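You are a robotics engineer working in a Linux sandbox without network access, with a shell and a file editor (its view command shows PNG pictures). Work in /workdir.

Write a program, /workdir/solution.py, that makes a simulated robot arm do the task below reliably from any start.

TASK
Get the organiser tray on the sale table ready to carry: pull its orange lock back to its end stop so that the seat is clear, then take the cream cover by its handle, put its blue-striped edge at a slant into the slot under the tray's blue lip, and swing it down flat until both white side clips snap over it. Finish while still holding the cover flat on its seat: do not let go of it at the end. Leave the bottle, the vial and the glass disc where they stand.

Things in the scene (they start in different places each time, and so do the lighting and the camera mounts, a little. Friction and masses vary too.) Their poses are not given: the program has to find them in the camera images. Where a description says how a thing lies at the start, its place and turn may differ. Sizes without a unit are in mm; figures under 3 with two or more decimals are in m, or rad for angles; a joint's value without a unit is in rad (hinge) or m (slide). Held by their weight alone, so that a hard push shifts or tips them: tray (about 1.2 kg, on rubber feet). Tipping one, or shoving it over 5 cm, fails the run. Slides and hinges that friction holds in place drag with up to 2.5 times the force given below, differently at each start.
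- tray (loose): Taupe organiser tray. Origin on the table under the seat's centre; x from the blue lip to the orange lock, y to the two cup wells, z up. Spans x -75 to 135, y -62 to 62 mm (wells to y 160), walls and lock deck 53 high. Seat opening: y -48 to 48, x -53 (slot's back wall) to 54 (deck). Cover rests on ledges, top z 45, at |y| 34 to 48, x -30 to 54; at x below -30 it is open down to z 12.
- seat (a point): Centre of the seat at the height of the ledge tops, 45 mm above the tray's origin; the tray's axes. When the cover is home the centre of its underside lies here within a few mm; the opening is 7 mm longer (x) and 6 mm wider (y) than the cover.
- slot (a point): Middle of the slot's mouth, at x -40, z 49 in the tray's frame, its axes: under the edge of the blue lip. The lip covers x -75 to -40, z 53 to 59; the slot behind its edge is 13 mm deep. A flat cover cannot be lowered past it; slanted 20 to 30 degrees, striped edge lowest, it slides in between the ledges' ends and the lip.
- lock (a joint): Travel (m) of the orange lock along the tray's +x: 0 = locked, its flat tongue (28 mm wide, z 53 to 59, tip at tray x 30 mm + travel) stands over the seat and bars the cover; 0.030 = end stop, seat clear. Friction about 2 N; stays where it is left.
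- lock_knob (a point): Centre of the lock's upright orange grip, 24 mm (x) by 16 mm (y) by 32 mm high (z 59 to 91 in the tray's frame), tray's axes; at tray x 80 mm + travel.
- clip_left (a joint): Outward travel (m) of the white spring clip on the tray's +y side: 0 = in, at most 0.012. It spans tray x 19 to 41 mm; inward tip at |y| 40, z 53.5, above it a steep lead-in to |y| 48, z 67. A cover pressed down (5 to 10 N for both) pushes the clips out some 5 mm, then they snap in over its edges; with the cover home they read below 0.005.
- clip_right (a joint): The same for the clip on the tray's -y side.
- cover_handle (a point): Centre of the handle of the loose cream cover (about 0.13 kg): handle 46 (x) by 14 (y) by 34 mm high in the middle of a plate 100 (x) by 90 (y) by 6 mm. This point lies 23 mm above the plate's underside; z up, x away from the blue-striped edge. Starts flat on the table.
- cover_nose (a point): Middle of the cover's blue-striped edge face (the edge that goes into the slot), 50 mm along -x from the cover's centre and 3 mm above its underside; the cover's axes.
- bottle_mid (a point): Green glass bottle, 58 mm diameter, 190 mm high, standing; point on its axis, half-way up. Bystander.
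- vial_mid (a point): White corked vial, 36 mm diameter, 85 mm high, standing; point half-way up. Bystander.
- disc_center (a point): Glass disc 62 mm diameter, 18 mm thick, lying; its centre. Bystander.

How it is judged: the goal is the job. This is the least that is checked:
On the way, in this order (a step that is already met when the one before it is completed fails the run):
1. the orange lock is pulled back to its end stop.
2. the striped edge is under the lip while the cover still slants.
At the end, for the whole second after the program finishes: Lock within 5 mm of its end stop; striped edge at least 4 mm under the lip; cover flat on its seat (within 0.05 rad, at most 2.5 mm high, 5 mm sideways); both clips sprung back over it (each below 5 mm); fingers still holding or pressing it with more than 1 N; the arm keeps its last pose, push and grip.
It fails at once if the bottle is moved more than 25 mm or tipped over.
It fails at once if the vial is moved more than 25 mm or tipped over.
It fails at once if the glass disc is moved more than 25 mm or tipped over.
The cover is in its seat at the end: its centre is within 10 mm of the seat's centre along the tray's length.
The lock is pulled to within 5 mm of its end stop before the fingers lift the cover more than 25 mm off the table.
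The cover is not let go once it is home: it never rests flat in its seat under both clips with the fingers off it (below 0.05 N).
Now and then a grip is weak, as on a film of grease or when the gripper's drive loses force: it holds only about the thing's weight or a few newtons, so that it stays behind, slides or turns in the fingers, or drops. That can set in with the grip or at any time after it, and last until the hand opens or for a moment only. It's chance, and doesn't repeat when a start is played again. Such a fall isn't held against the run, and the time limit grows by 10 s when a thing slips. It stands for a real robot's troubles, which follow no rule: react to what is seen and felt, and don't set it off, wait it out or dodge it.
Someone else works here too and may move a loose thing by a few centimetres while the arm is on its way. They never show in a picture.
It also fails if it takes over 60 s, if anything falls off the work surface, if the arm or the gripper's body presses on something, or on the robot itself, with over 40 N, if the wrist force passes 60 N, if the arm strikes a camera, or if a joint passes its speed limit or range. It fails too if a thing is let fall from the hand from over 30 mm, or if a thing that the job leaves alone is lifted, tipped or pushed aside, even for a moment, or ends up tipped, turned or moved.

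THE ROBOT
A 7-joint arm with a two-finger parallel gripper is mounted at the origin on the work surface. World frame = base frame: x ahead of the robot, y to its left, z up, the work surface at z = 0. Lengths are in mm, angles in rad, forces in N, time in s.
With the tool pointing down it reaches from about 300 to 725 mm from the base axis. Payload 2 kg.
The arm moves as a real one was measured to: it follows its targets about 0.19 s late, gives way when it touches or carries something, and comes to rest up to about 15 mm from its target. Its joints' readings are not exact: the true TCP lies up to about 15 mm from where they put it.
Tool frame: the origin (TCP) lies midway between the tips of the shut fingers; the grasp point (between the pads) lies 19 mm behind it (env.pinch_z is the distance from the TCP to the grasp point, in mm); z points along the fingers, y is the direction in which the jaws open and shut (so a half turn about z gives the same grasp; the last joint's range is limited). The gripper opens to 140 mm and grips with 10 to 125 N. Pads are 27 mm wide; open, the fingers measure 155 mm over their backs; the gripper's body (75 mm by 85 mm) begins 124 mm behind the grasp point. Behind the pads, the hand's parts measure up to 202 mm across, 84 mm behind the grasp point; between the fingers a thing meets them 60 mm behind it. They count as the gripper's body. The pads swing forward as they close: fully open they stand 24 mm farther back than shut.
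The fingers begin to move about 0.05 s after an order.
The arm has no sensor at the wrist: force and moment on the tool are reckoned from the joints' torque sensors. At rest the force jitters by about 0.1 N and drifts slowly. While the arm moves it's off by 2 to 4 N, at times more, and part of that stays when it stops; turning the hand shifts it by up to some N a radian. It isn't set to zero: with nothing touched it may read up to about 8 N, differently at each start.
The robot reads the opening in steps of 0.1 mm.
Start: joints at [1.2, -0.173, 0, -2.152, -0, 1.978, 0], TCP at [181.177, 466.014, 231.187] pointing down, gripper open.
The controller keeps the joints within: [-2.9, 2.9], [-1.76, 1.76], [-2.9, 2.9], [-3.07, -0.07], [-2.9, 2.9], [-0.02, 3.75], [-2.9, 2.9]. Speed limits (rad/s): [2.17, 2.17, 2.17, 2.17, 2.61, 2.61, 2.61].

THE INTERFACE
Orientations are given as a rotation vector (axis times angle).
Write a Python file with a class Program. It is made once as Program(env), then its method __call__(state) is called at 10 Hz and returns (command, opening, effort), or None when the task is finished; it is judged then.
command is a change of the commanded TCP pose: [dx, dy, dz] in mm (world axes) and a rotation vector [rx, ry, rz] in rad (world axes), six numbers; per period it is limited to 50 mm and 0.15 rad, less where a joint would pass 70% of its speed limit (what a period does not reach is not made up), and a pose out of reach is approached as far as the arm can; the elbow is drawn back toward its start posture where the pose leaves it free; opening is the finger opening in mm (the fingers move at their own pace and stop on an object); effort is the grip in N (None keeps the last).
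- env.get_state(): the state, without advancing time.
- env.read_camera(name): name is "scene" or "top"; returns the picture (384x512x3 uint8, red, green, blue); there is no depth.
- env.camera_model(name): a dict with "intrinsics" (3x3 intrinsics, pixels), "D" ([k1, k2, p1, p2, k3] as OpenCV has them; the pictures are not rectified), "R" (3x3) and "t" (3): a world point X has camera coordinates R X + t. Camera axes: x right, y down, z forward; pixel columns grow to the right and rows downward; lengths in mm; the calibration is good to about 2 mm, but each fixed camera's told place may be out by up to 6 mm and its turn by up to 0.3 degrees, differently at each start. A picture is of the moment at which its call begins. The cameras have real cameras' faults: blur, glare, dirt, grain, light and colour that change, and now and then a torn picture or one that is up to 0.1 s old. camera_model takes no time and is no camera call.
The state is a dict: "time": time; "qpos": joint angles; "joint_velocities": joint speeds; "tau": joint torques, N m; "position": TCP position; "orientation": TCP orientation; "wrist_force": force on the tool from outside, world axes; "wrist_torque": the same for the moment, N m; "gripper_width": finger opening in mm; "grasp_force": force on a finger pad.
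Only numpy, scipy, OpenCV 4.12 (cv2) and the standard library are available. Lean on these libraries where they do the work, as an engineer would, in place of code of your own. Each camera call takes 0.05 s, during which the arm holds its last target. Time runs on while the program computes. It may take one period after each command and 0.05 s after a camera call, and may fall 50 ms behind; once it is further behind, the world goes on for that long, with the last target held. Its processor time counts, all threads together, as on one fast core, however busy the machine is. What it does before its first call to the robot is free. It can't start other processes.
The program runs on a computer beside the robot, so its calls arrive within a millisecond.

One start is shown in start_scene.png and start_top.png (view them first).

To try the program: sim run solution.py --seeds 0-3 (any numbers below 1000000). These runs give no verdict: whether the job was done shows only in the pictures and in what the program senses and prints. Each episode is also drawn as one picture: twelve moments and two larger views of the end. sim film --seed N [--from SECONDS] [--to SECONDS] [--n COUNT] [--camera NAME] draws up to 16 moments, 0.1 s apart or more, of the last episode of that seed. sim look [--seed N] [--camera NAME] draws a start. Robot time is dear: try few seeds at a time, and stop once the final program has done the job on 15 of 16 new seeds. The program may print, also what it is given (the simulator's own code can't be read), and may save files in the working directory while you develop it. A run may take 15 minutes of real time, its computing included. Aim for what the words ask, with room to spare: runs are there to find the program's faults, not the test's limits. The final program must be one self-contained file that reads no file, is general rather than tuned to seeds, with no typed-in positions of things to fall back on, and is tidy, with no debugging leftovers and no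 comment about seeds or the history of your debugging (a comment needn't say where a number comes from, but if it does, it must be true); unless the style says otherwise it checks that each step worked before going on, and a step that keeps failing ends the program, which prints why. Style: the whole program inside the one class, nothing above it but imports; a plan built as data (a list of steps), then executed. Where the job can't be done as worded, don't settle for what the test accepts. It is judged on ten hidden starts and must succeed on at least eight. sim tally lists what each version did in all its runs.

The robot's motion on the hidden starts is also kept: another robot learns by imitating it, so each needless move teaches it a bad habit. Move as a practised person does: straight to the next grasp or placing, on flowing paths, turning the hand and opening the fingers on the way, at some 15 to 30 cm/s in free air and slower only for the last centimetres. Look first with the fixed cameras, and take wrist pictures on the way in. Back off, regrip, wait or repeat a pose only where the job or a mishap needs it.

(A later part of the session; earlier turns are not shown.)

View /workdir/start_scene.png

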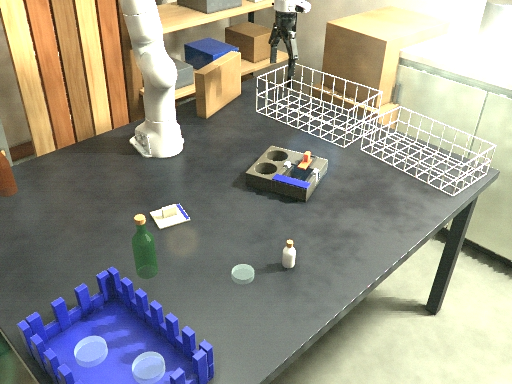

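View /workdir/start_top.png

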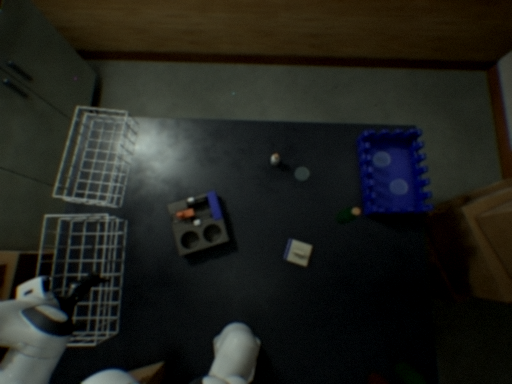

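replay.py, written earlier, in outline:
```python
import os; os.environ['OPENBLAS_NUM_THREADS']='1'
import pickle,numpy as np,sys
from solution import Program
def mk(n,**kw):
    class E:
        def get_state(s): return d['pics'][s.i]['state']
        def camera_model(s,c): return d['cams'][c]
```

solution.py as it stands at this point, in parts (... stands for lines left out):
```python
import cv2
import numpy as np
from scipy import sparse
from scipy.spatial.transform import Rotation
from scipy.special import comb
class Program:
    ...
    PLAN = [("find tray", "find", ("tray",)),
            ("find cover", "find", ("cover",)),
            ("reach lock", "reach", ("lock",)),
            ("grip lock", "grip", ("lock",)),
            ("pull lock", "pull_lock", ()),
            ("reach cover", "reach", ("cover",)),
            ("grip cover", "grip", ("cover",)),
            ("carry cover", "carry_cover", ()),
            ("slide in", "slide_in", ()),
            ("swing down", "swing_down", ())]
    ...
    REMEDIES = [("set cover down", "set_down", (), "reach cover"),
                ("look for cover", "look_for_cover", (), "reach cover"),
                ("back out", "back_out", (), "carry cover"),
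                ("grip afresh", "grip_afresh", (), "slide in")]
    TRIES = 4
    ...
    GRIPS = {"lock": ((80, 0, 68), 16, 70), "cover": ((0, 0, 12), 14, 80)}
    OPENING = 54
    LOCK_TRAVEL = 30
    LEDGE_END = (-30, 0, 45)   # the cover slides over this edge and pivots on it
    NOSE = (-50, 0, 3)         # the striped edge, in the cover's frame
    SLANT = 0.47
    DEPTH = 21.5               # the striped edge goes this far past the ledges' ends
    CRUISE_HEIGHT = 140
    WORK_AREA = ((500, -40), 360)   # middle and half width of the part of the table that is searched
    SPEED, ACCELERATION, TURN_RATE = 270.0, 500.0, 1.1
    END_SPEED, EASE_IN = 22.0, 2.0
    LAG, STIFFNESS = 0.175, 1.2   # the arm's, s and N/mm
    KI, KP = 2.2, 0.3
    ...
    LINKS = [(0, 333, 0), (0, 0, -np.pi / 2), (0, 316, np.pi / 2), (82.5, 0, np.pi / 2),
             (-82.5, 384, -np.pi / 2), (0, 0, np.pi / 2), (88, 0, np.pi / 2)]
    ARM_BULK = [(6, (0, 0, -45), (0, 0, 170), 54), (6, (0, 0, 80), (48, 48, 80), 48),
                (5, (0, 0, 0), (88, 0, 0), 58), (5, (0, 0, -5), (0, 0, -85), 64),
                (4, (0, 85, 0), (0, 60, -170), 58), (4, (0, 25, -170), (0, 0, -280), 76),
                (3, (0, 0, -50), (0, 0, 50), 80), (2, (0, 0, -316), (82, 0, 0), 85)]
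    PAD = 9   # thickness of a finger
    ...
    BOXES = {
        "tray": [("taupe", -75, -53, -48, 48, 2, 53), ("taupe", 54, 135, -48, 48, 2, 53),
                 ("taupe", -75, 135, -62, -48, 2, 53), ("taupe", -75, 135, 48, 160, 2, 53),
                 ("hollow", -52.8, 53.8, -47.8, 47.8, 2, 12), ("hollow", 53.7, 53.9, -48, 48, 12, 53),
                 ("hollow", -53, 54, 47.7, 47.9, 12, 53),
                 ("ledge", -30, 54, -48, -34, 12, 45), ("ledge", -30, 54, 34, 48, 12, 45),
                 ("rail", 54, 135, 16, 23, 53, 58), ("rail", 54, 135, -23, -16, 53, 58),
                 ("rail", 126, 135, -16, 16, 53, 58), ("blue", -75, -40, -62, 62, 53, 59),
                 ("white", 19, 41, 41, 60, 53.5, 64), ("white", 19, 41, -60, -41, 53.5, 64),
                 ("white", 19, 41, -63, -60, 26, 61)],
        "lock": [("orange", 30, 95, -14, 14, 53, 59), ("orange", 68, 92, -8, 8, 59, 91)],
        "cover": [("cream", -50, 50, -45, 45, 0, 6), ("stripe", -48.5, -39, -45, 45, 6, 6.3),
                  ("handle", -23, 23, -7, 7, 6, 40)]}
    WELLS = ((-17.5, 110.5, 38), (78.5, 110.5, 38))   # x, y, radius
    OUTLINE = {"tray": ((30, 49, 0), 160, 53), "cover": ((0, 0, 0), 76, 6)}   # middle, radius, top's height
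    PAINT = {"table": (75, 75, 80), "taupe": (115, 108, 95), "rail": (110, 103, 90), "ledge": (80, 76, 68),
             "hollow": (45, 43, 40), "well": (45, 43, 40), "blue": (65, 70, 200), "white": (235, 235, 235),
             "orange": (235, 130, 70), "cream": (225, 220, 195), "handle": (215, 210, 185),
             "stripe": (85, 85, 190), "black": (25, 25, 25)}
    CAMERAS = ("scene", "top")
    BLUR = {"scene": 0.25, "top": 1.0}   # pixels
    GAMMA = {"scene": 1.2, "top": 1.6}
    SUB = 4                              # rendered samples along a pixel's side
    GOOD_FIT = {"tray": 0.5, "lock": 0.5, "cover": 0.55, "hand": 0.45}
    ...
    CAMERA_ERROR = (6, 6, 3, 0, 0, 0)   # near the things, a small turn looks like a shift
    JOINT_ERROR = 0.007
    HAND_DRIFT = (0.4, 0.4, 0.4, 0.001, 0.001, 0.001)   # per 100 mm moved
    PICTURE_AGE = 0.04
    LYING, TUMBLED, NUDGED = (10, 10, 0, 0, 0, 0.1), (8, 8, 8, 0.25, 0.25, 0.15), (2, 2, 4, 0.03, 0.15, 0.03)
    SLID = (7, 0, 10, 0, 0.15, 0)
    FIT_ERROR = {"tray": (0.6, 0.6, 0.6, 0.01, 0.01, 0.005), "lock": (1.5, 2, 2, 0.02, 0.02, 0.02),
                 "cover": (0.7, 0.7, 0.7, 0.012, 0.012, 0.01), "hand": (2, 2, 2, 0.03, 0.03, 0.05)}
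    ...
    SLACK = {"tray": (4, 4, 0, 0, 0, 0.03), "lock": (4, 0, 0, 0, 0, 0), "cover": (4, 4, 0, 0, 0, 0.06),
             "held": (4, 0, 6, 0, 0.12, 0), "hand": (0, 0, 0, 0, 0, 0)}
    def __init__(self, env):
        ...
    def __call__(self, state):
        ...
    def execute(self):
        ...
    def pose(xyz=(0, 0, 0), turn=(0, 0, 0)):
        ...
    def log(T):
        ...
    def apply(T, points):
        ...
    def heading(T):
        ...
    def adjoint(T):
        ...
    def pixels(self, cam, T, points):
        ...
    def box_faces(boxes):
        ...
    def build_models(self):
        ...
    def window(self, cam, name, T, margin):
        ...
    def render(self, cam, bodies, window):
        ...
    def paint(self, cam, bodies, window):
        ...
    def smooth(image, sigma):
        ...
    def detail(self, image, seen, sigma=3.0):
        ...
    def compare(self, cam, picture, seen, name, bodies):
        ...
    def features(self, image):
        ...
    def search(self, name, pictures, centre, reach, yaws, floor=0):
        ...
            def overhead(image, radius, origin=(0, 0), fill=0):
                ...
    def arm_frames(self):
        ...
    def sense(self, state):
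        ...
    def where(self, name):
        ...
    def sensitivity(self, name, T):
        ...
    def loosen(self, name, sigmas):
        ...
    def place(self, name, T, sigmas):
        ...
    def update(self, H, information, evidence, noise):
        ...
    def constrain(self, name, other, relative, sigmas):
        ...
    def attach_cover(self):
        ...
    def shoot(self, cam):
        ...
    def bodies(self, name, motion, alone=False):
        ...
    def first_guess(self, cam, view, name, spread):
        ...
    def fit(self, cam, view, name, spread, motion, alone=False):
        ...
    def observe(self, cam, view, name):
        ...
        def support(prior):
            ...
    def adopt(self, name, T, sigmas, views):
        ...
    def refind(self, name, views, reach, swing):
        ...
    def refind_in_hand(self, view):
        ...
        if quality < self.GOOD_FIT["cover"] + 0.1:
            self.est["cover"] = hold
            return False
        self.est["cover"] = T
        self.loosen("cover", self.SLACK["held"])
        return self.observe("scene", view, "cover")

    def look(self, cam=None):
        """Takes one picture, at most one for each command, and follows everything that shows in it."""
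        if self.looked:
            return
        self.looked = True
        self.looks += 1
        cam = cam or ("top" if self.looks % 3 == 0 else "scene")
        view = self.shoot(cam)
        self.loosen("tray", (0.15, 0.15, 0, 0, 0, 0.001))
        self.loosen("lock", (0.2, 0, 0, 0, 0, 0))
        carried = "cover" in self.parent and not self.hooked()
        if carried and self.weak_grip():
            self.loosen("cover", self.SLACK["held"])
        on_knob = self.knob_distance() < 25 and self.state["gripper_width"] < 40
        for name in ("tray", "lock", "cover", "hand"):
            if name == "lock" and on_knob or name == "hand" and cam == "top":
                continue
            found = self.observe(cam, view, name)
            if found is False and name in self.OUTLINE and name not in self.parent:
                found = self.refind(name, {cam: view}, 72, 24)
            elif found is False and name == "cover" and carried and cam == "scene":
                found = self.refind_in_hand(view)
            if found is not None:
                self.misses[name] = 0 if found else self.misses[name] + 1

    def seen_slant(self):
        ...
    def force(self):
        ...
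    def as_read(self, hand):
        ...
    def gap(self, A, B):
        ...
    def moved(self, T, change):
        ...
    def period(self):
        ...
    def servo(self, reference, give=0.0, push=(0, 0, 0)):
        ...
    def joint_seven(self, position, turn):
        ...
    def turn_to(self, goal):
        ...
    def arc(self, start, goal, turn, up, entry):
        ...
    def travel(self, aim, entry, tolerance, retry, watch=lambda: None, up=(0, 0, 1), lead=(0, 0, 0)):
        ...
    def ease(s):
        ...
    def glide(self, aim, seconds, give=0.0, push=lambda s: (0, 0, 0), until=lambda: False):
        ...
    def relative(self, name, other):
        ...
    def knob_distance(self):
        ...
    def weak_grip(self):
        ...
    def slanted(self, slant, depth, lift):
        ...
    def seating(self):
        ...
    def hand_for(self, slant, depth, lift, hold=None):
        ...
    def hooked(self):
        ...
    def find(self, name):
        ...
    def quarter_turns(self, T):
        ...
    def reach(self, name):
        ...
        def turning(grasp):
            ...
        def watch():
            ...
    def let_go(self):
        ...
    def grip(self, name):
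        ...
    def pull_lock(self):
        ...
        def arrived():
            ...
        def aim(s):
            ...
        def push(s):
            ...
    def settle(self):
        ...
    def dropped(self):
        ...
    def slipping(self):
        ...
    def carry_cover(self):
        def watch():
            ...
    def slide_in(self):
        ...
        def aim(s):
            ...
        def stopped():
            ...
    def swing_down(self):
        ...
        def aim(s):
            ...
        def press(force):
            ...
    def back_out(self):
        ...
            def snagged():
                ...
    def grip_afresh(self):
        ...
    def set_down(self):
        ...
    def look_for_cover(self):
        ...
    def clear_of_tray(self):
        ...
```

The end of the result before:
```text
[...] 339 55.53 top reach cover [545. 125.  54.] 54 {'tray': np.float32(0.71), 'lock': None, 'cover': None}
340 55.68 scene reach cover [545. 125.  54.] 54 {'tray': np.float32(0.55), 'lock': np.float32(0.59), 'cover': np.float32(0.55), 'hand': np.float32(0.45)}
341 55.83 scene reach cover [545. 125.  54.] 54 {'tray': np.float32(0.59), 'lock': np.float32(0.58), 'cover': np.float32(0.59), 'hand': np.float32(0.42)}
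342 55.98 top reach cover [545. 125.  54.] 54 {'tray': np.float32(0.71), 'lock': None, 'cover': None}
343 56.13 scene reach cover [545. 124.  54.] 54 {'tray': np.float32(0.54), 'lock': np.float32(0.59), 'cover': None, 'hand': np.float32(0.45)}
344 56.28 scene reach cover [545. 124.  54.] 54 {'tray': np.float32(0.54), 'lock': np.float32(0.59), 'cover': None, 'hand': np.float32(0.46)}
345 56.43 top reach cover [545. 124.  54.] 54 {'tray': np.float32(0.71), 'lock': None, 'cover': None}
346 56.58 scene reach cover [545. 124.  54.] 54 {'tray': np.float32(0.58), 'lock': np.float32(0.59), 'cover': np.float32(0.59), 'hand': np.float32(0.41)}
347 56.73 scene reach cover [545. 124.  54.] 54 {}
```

```bash
cd /workdir && cat > fall.py <<'E'
import os; os.environ['OPENBLAS_NUM_THREADS']='1'
import pickle,numpy as np,cv2,sys
from solution import Program
from replay import mk
np.set_printoptions(precision=2,suppress=True,linewidth=200)
def cases(n):
    P,d=mk(n); ps=d['pics']
    while ps[P.env.i]['step'] not in('look for cover','set cover down') and ps[P.env.i]['state']['time']<5:
        P.looked=False; P.look(ps[P.env.i]['cam'])
    i0=[i for i,p in enumerate(ps) if p['step']=='carry cover'][-1]
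    for i,p in enumerate(ps[:-1]):
        if p['step']=='look for cover' and p['cam']=='scene' and 'est' not in p and ps[i+1]['cam']=='top':
            P.env.i=i; P.est={k:v.copy() for k,v in ps[i0]['est'].items()}; P.parent=dict(ps[i0]['parent']); P.offsets=ps[i0]['off'].copy()
            views={c:P.shoot(c) for c in P.CAMERAS}
            P.place('cover',ps[i0]['w']['cover'],P.LYING)
            yield P,views,i,d
def draw(P,views,i,d,T):
    out=[]
    for k,cam in enumerate(P.CAMERAS):
        img=cv2.imdecode(d['pics'][i+k]['img'],1)
        u,v=P.pixels(cam,T,(0,0,0)).astype(int); u=np.clip(u,50,457);v=np.clip(v,50,330); win=(u-50,v-45,u+50,v+45)
        im=cv2.resize(img[win[1]:win[3],win[0]:win[2]],None,fx=4,fy=4,interpolation=cv2.INTER_CUBIC); out.append(im.copy())
        lab,_,pa,_=P.render(cam,{'tray':P.where('tray'),'lock':P.where('lock'),'cover':T},win)
        b=np.array([(j+1)*(x[0]=='cover') for j,x in enumerate(pa)])[lab]
        im[(b!=np.roll(b,1,0))|(b!=np.roll(b,1,1))]=(0,255,0); out.append(im)
    return np.hstack(out)
if __name__=='__main__':
    rows=[]
    for n in sys.argv[1:]:
        for P,views,i,d in cases(n):
            print(n,i,d['pics'][i]['state']['time'])
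            T=P.where('cover')
            if hasattr(P,'find_fallen'):
                import time; t=time.process_time(); T,sc=P.find_fallen(views); print(' score',sc,'rel',P.log(np.linalg.inv(P.where('tray'))@T),'%.2fs'%(time.process_time()-t))
            rows.append(draw(P,views,i,d,T))
    cv2.imwrite('pics/z.png',np.vstack(rows)[...,::-1])
E
python3 fall.py 16 18
```

View /workdir/pics/z.png

```text
16 91 18.3167
16 132 27.2167
18 86 16.6083
```

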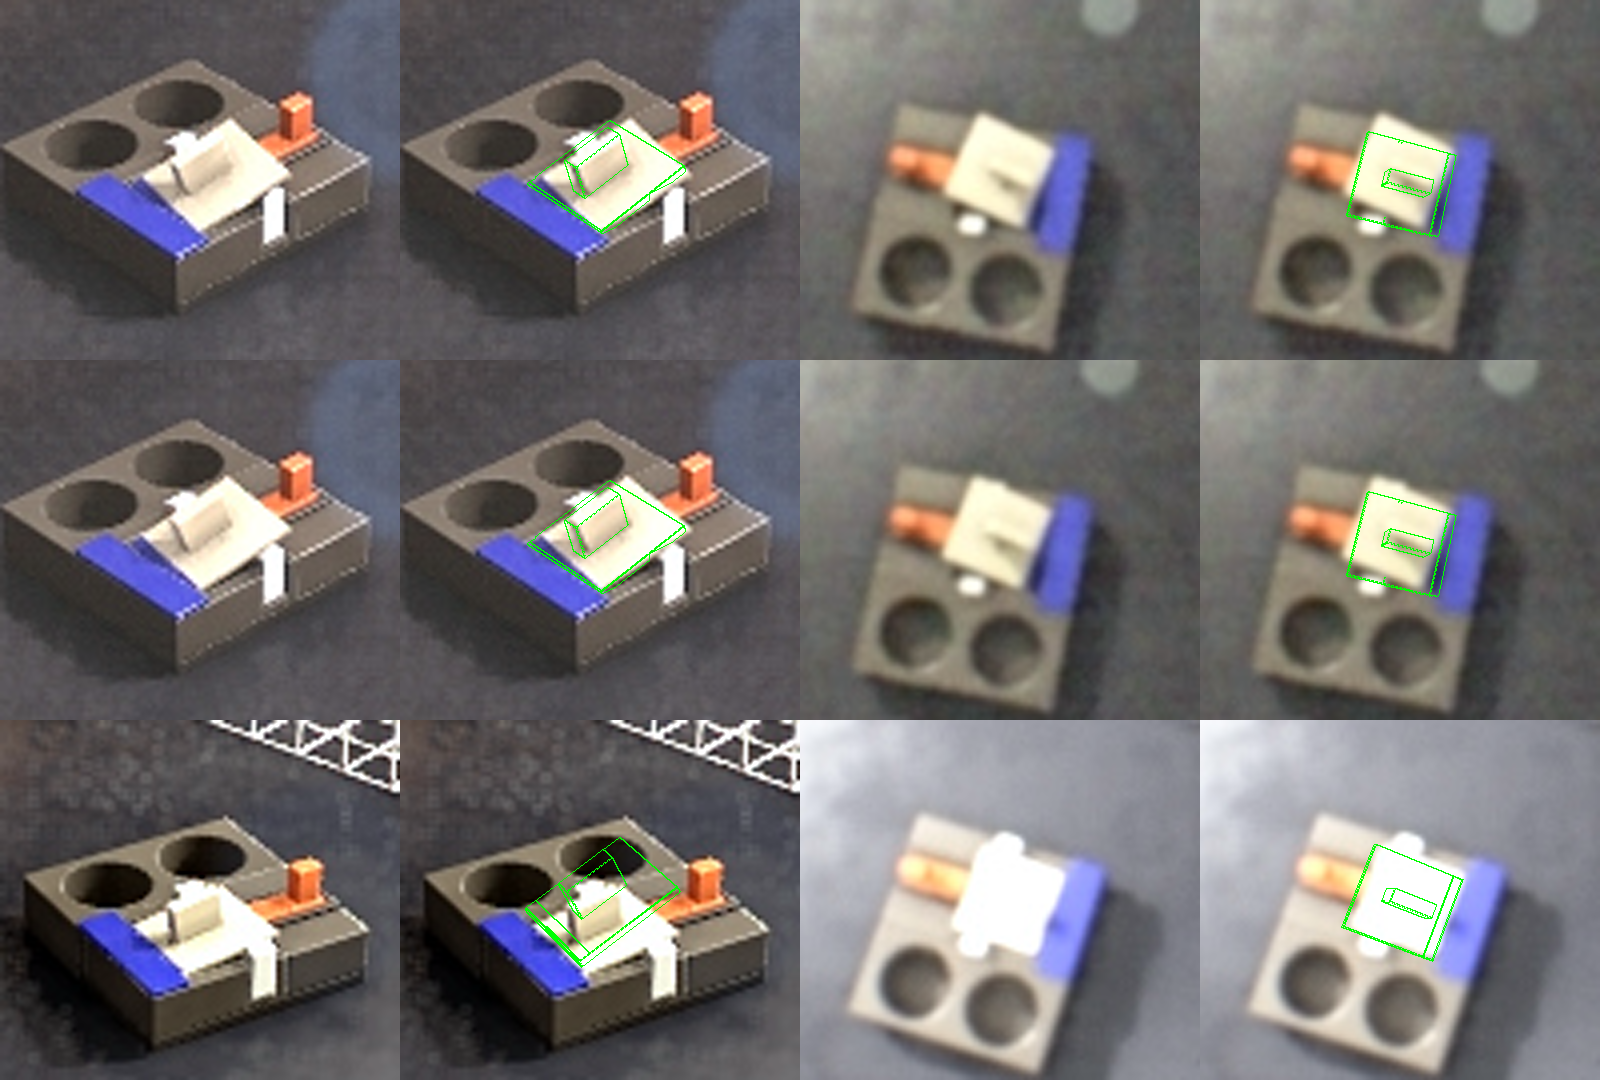

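```bash
cd /workdir && cp solution.py sol_v20.py && python3 - <<'E'
s=open('solution.py').read()
s=s.replace('''    def look(self, cam=None):''','''    def find_fallen(self, views):
        """Fits the cover to both pictures from several heights and tilts. Returns the best pose and its likeness."""
        others = {name: self.where(name) for name in ("tray", "lock")}
        damping, last = np.diag(np.array(self.TUMBLED, float)**-2), self.where("cover")

        def refine(T, rounds):
            for _ in range(rounds):
                fits = [self.compare(cam, *views[cam], "cover", {**others, "cover": T}) for cam in views]
                step = np.linalg.solve(sum(f[0] for f in fits) + damping, sum(f[1] for f in fits))
                T = T @ self.pose(step[:3], step[3:])
            return T

        def likeness(T):
            """The share of the pictures' detail round the cover that only the cover accounts for."""
            gains = []
            for cam, (picture, seen) in views.items():
                u0, v0, u1, v1 = window = self.window(cam, "cover", T, 8)
                real = self.features(picture[v0:v1, u0:u1])
                bare, drawn = (self.features(self.paint(cam, bodies, window)) for bodies in (others, {**others, "cover": T}))
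                gains.append((((real - bare)**2 - (real - drawn)**2) * seen[v0:v1, u0:u1, None]).sum())
            return sum(gains)

        top, _ = self.search("cover", {"top": views["top"]}, last[:2, 3], 200, np.radians(np.arange(0, 360, 12)), 25)
        starts = []
        for centre in (top, last):
            level, _ = max((self.search("cover", views, centre[:2, 3], 32, self.quarter_turns(centre), floor)
                            for floor in (0, 30, 45, 60)), key=lambda match: match[1])
            starts += [level @ self.pose(turn=(roll, pitch, 0)) for roll, pitch in self.TILTS]
        starts += [others["tray"] @ self.slanted(slant, depth, 0) for slant, depth in ((0.25, 20), (0.35, 10), (0.25, 0))]
        starts = sorted((refine(T, 4) for T in starts), key=likeness)
        self.dbg=[(likeness(T),self.log(np.linalg.inv(others["tray"])@T)) for T in starts]
        T = max((refine(T, 8) for T in starts[-3:]), key=likeness)
        return T, likeness(T)

    def look(self, cam=None):''')
s=s.replace("    SLID = (","    TILTS = ((0, 0), (0.35, 0), (-0.35, 0), (0, 0.35), (0, -0.35))\n    SLID = (")
open('solution.py','w').write(s)
E
sed -i "s/^            rows.append/            [print('    %.0f'%a,b) for a,b in getattr(P,'dbg',[])]\n            rows.append/" fall.py; python3 fall.py 16 18
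```

View /workdir/pics/z.png

```text
16 91 18.3167
 score 1693.6575 rel [ 9.16 -8.6  60.49 -0.04 -0.31 -0.2 ] 1.47s
    409 [ 20.59 -12.58  62.36   0.4    0.18   2.86]
    459 [ 21.17 -12.54  62.25   0.34   0.15   2.87]
    508 [ 19.19 -11.92  62.44  -0.06   0.41   2.89]
    517 [ 20.08 -12.38  62.31  -0.13   0.4    2.89]
    798 [ 19.77 -11.53  57.2   -0.19  -0.41   2.92]
    904 [ 17.44 -11.99  60.01  -0.09  -0.22   2.93]
    957 [ 2.73 -5.75 55.68 -0.02 -0.29 -0.16]
    1055 [ 19.32 -10.55  63.43  -0.51   0.01   2.9 ]
    1059 [ 19.19 -10.66  63.45  -0.51   0.01   2.9 ]
    1061 [ 18.97 -11.24  58.26  -0.09   0.07   2.94]
    1091 [ 20.05 -11.08  58.77  -0.18   0.03   2.94]
    1357 [13.64 -6.28 58.55  0.   -0.24 -0.14]
    1599 [ 8.07 -7.09 61.37 -0.06 -0.32 -0.18]
16 132 27.2167
 score 1756.9529 rel [11.12 -5.94 61.   -0.05 -0.3  -0.18] 1.54s
    409 [18.93 -9.   62.37  0.5   0.11  2.86]
    409 [19.92 -9.23 62.6   0.48  0.12  2.87]
    527 [20.99 -9.32 61.89 -0.07  0.47  2.9 ]
    537 [21.98 -9.61 62.07 -0.12  0.45  2.9 ]
    635 [ 2.5  -2.45 54.9  -0.   -0.27 -0.13]
    773 [21.81 -9.92 58.13 -0.19 -0.37  2.95]
    800 [ 22.09 -10.03  58.17  -0.22  -0.34   2.95]
    988 [20.31 -8.95 61.2  -0.06  0.16  2.95]
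    1057 [21.59 -7.99 60.13 -0.13  0.13  2.96]
    1094 [22.15 -7.52 63.88 -0.48  0.02  2.95]
    1095 [22.35 -7.43 63.52 -0.45  0.02  2.95]
    1612 [13.76 -4.45 59.25 -0.01 -0.28 -0.14]
    1742 [10.44 -5.5  61.49 -0.06 -0.32 -0.16]
18 86 16.6083
 score 1476.4116 rel [ 8.45  3.13 48.82 -0.03 -0.15 -0.02] 1.45s
    400 [13.99  1.67 50.97 -0.19  0.3  -1.57]
    403 [12.08  1.63 52.13 -0.2   0.34 -1.58]
    556 [ 8.14 -1.77 56.52 -0.31 -0.26 -1.59]
    580 [ 8.68 -1.83 56.57 -0.31 -0.27 -1.63]
    861 [10.88 -0.14 53.15  0.19  0.24 -1.61]
    954 [11.05 -1.49 54.25  0.17  0.17 -1.61]
    1340 [10.21 -1.05 54.74  0.05 -0.13 -1.61]
    1371 [ 9.82 -0.14 53.39 -0.02 -0.21 -0.01]
    1386 [ 9.06 -1.   56.63  0.02 -0.15 -1.63]
    1388 [ 8.55 -1.27 55.75  0.03 -0.22 -1.64]
    1390 [ 8.57 -1.16 55.47  0.04 -0.23 -1.65]
    1541 [ 7.26  0.39 52.92 -0.05 -0.2  -0.01]
    1568 [ 4.85  0.19 51.37 -0.03 -0.17 -0.01]
```

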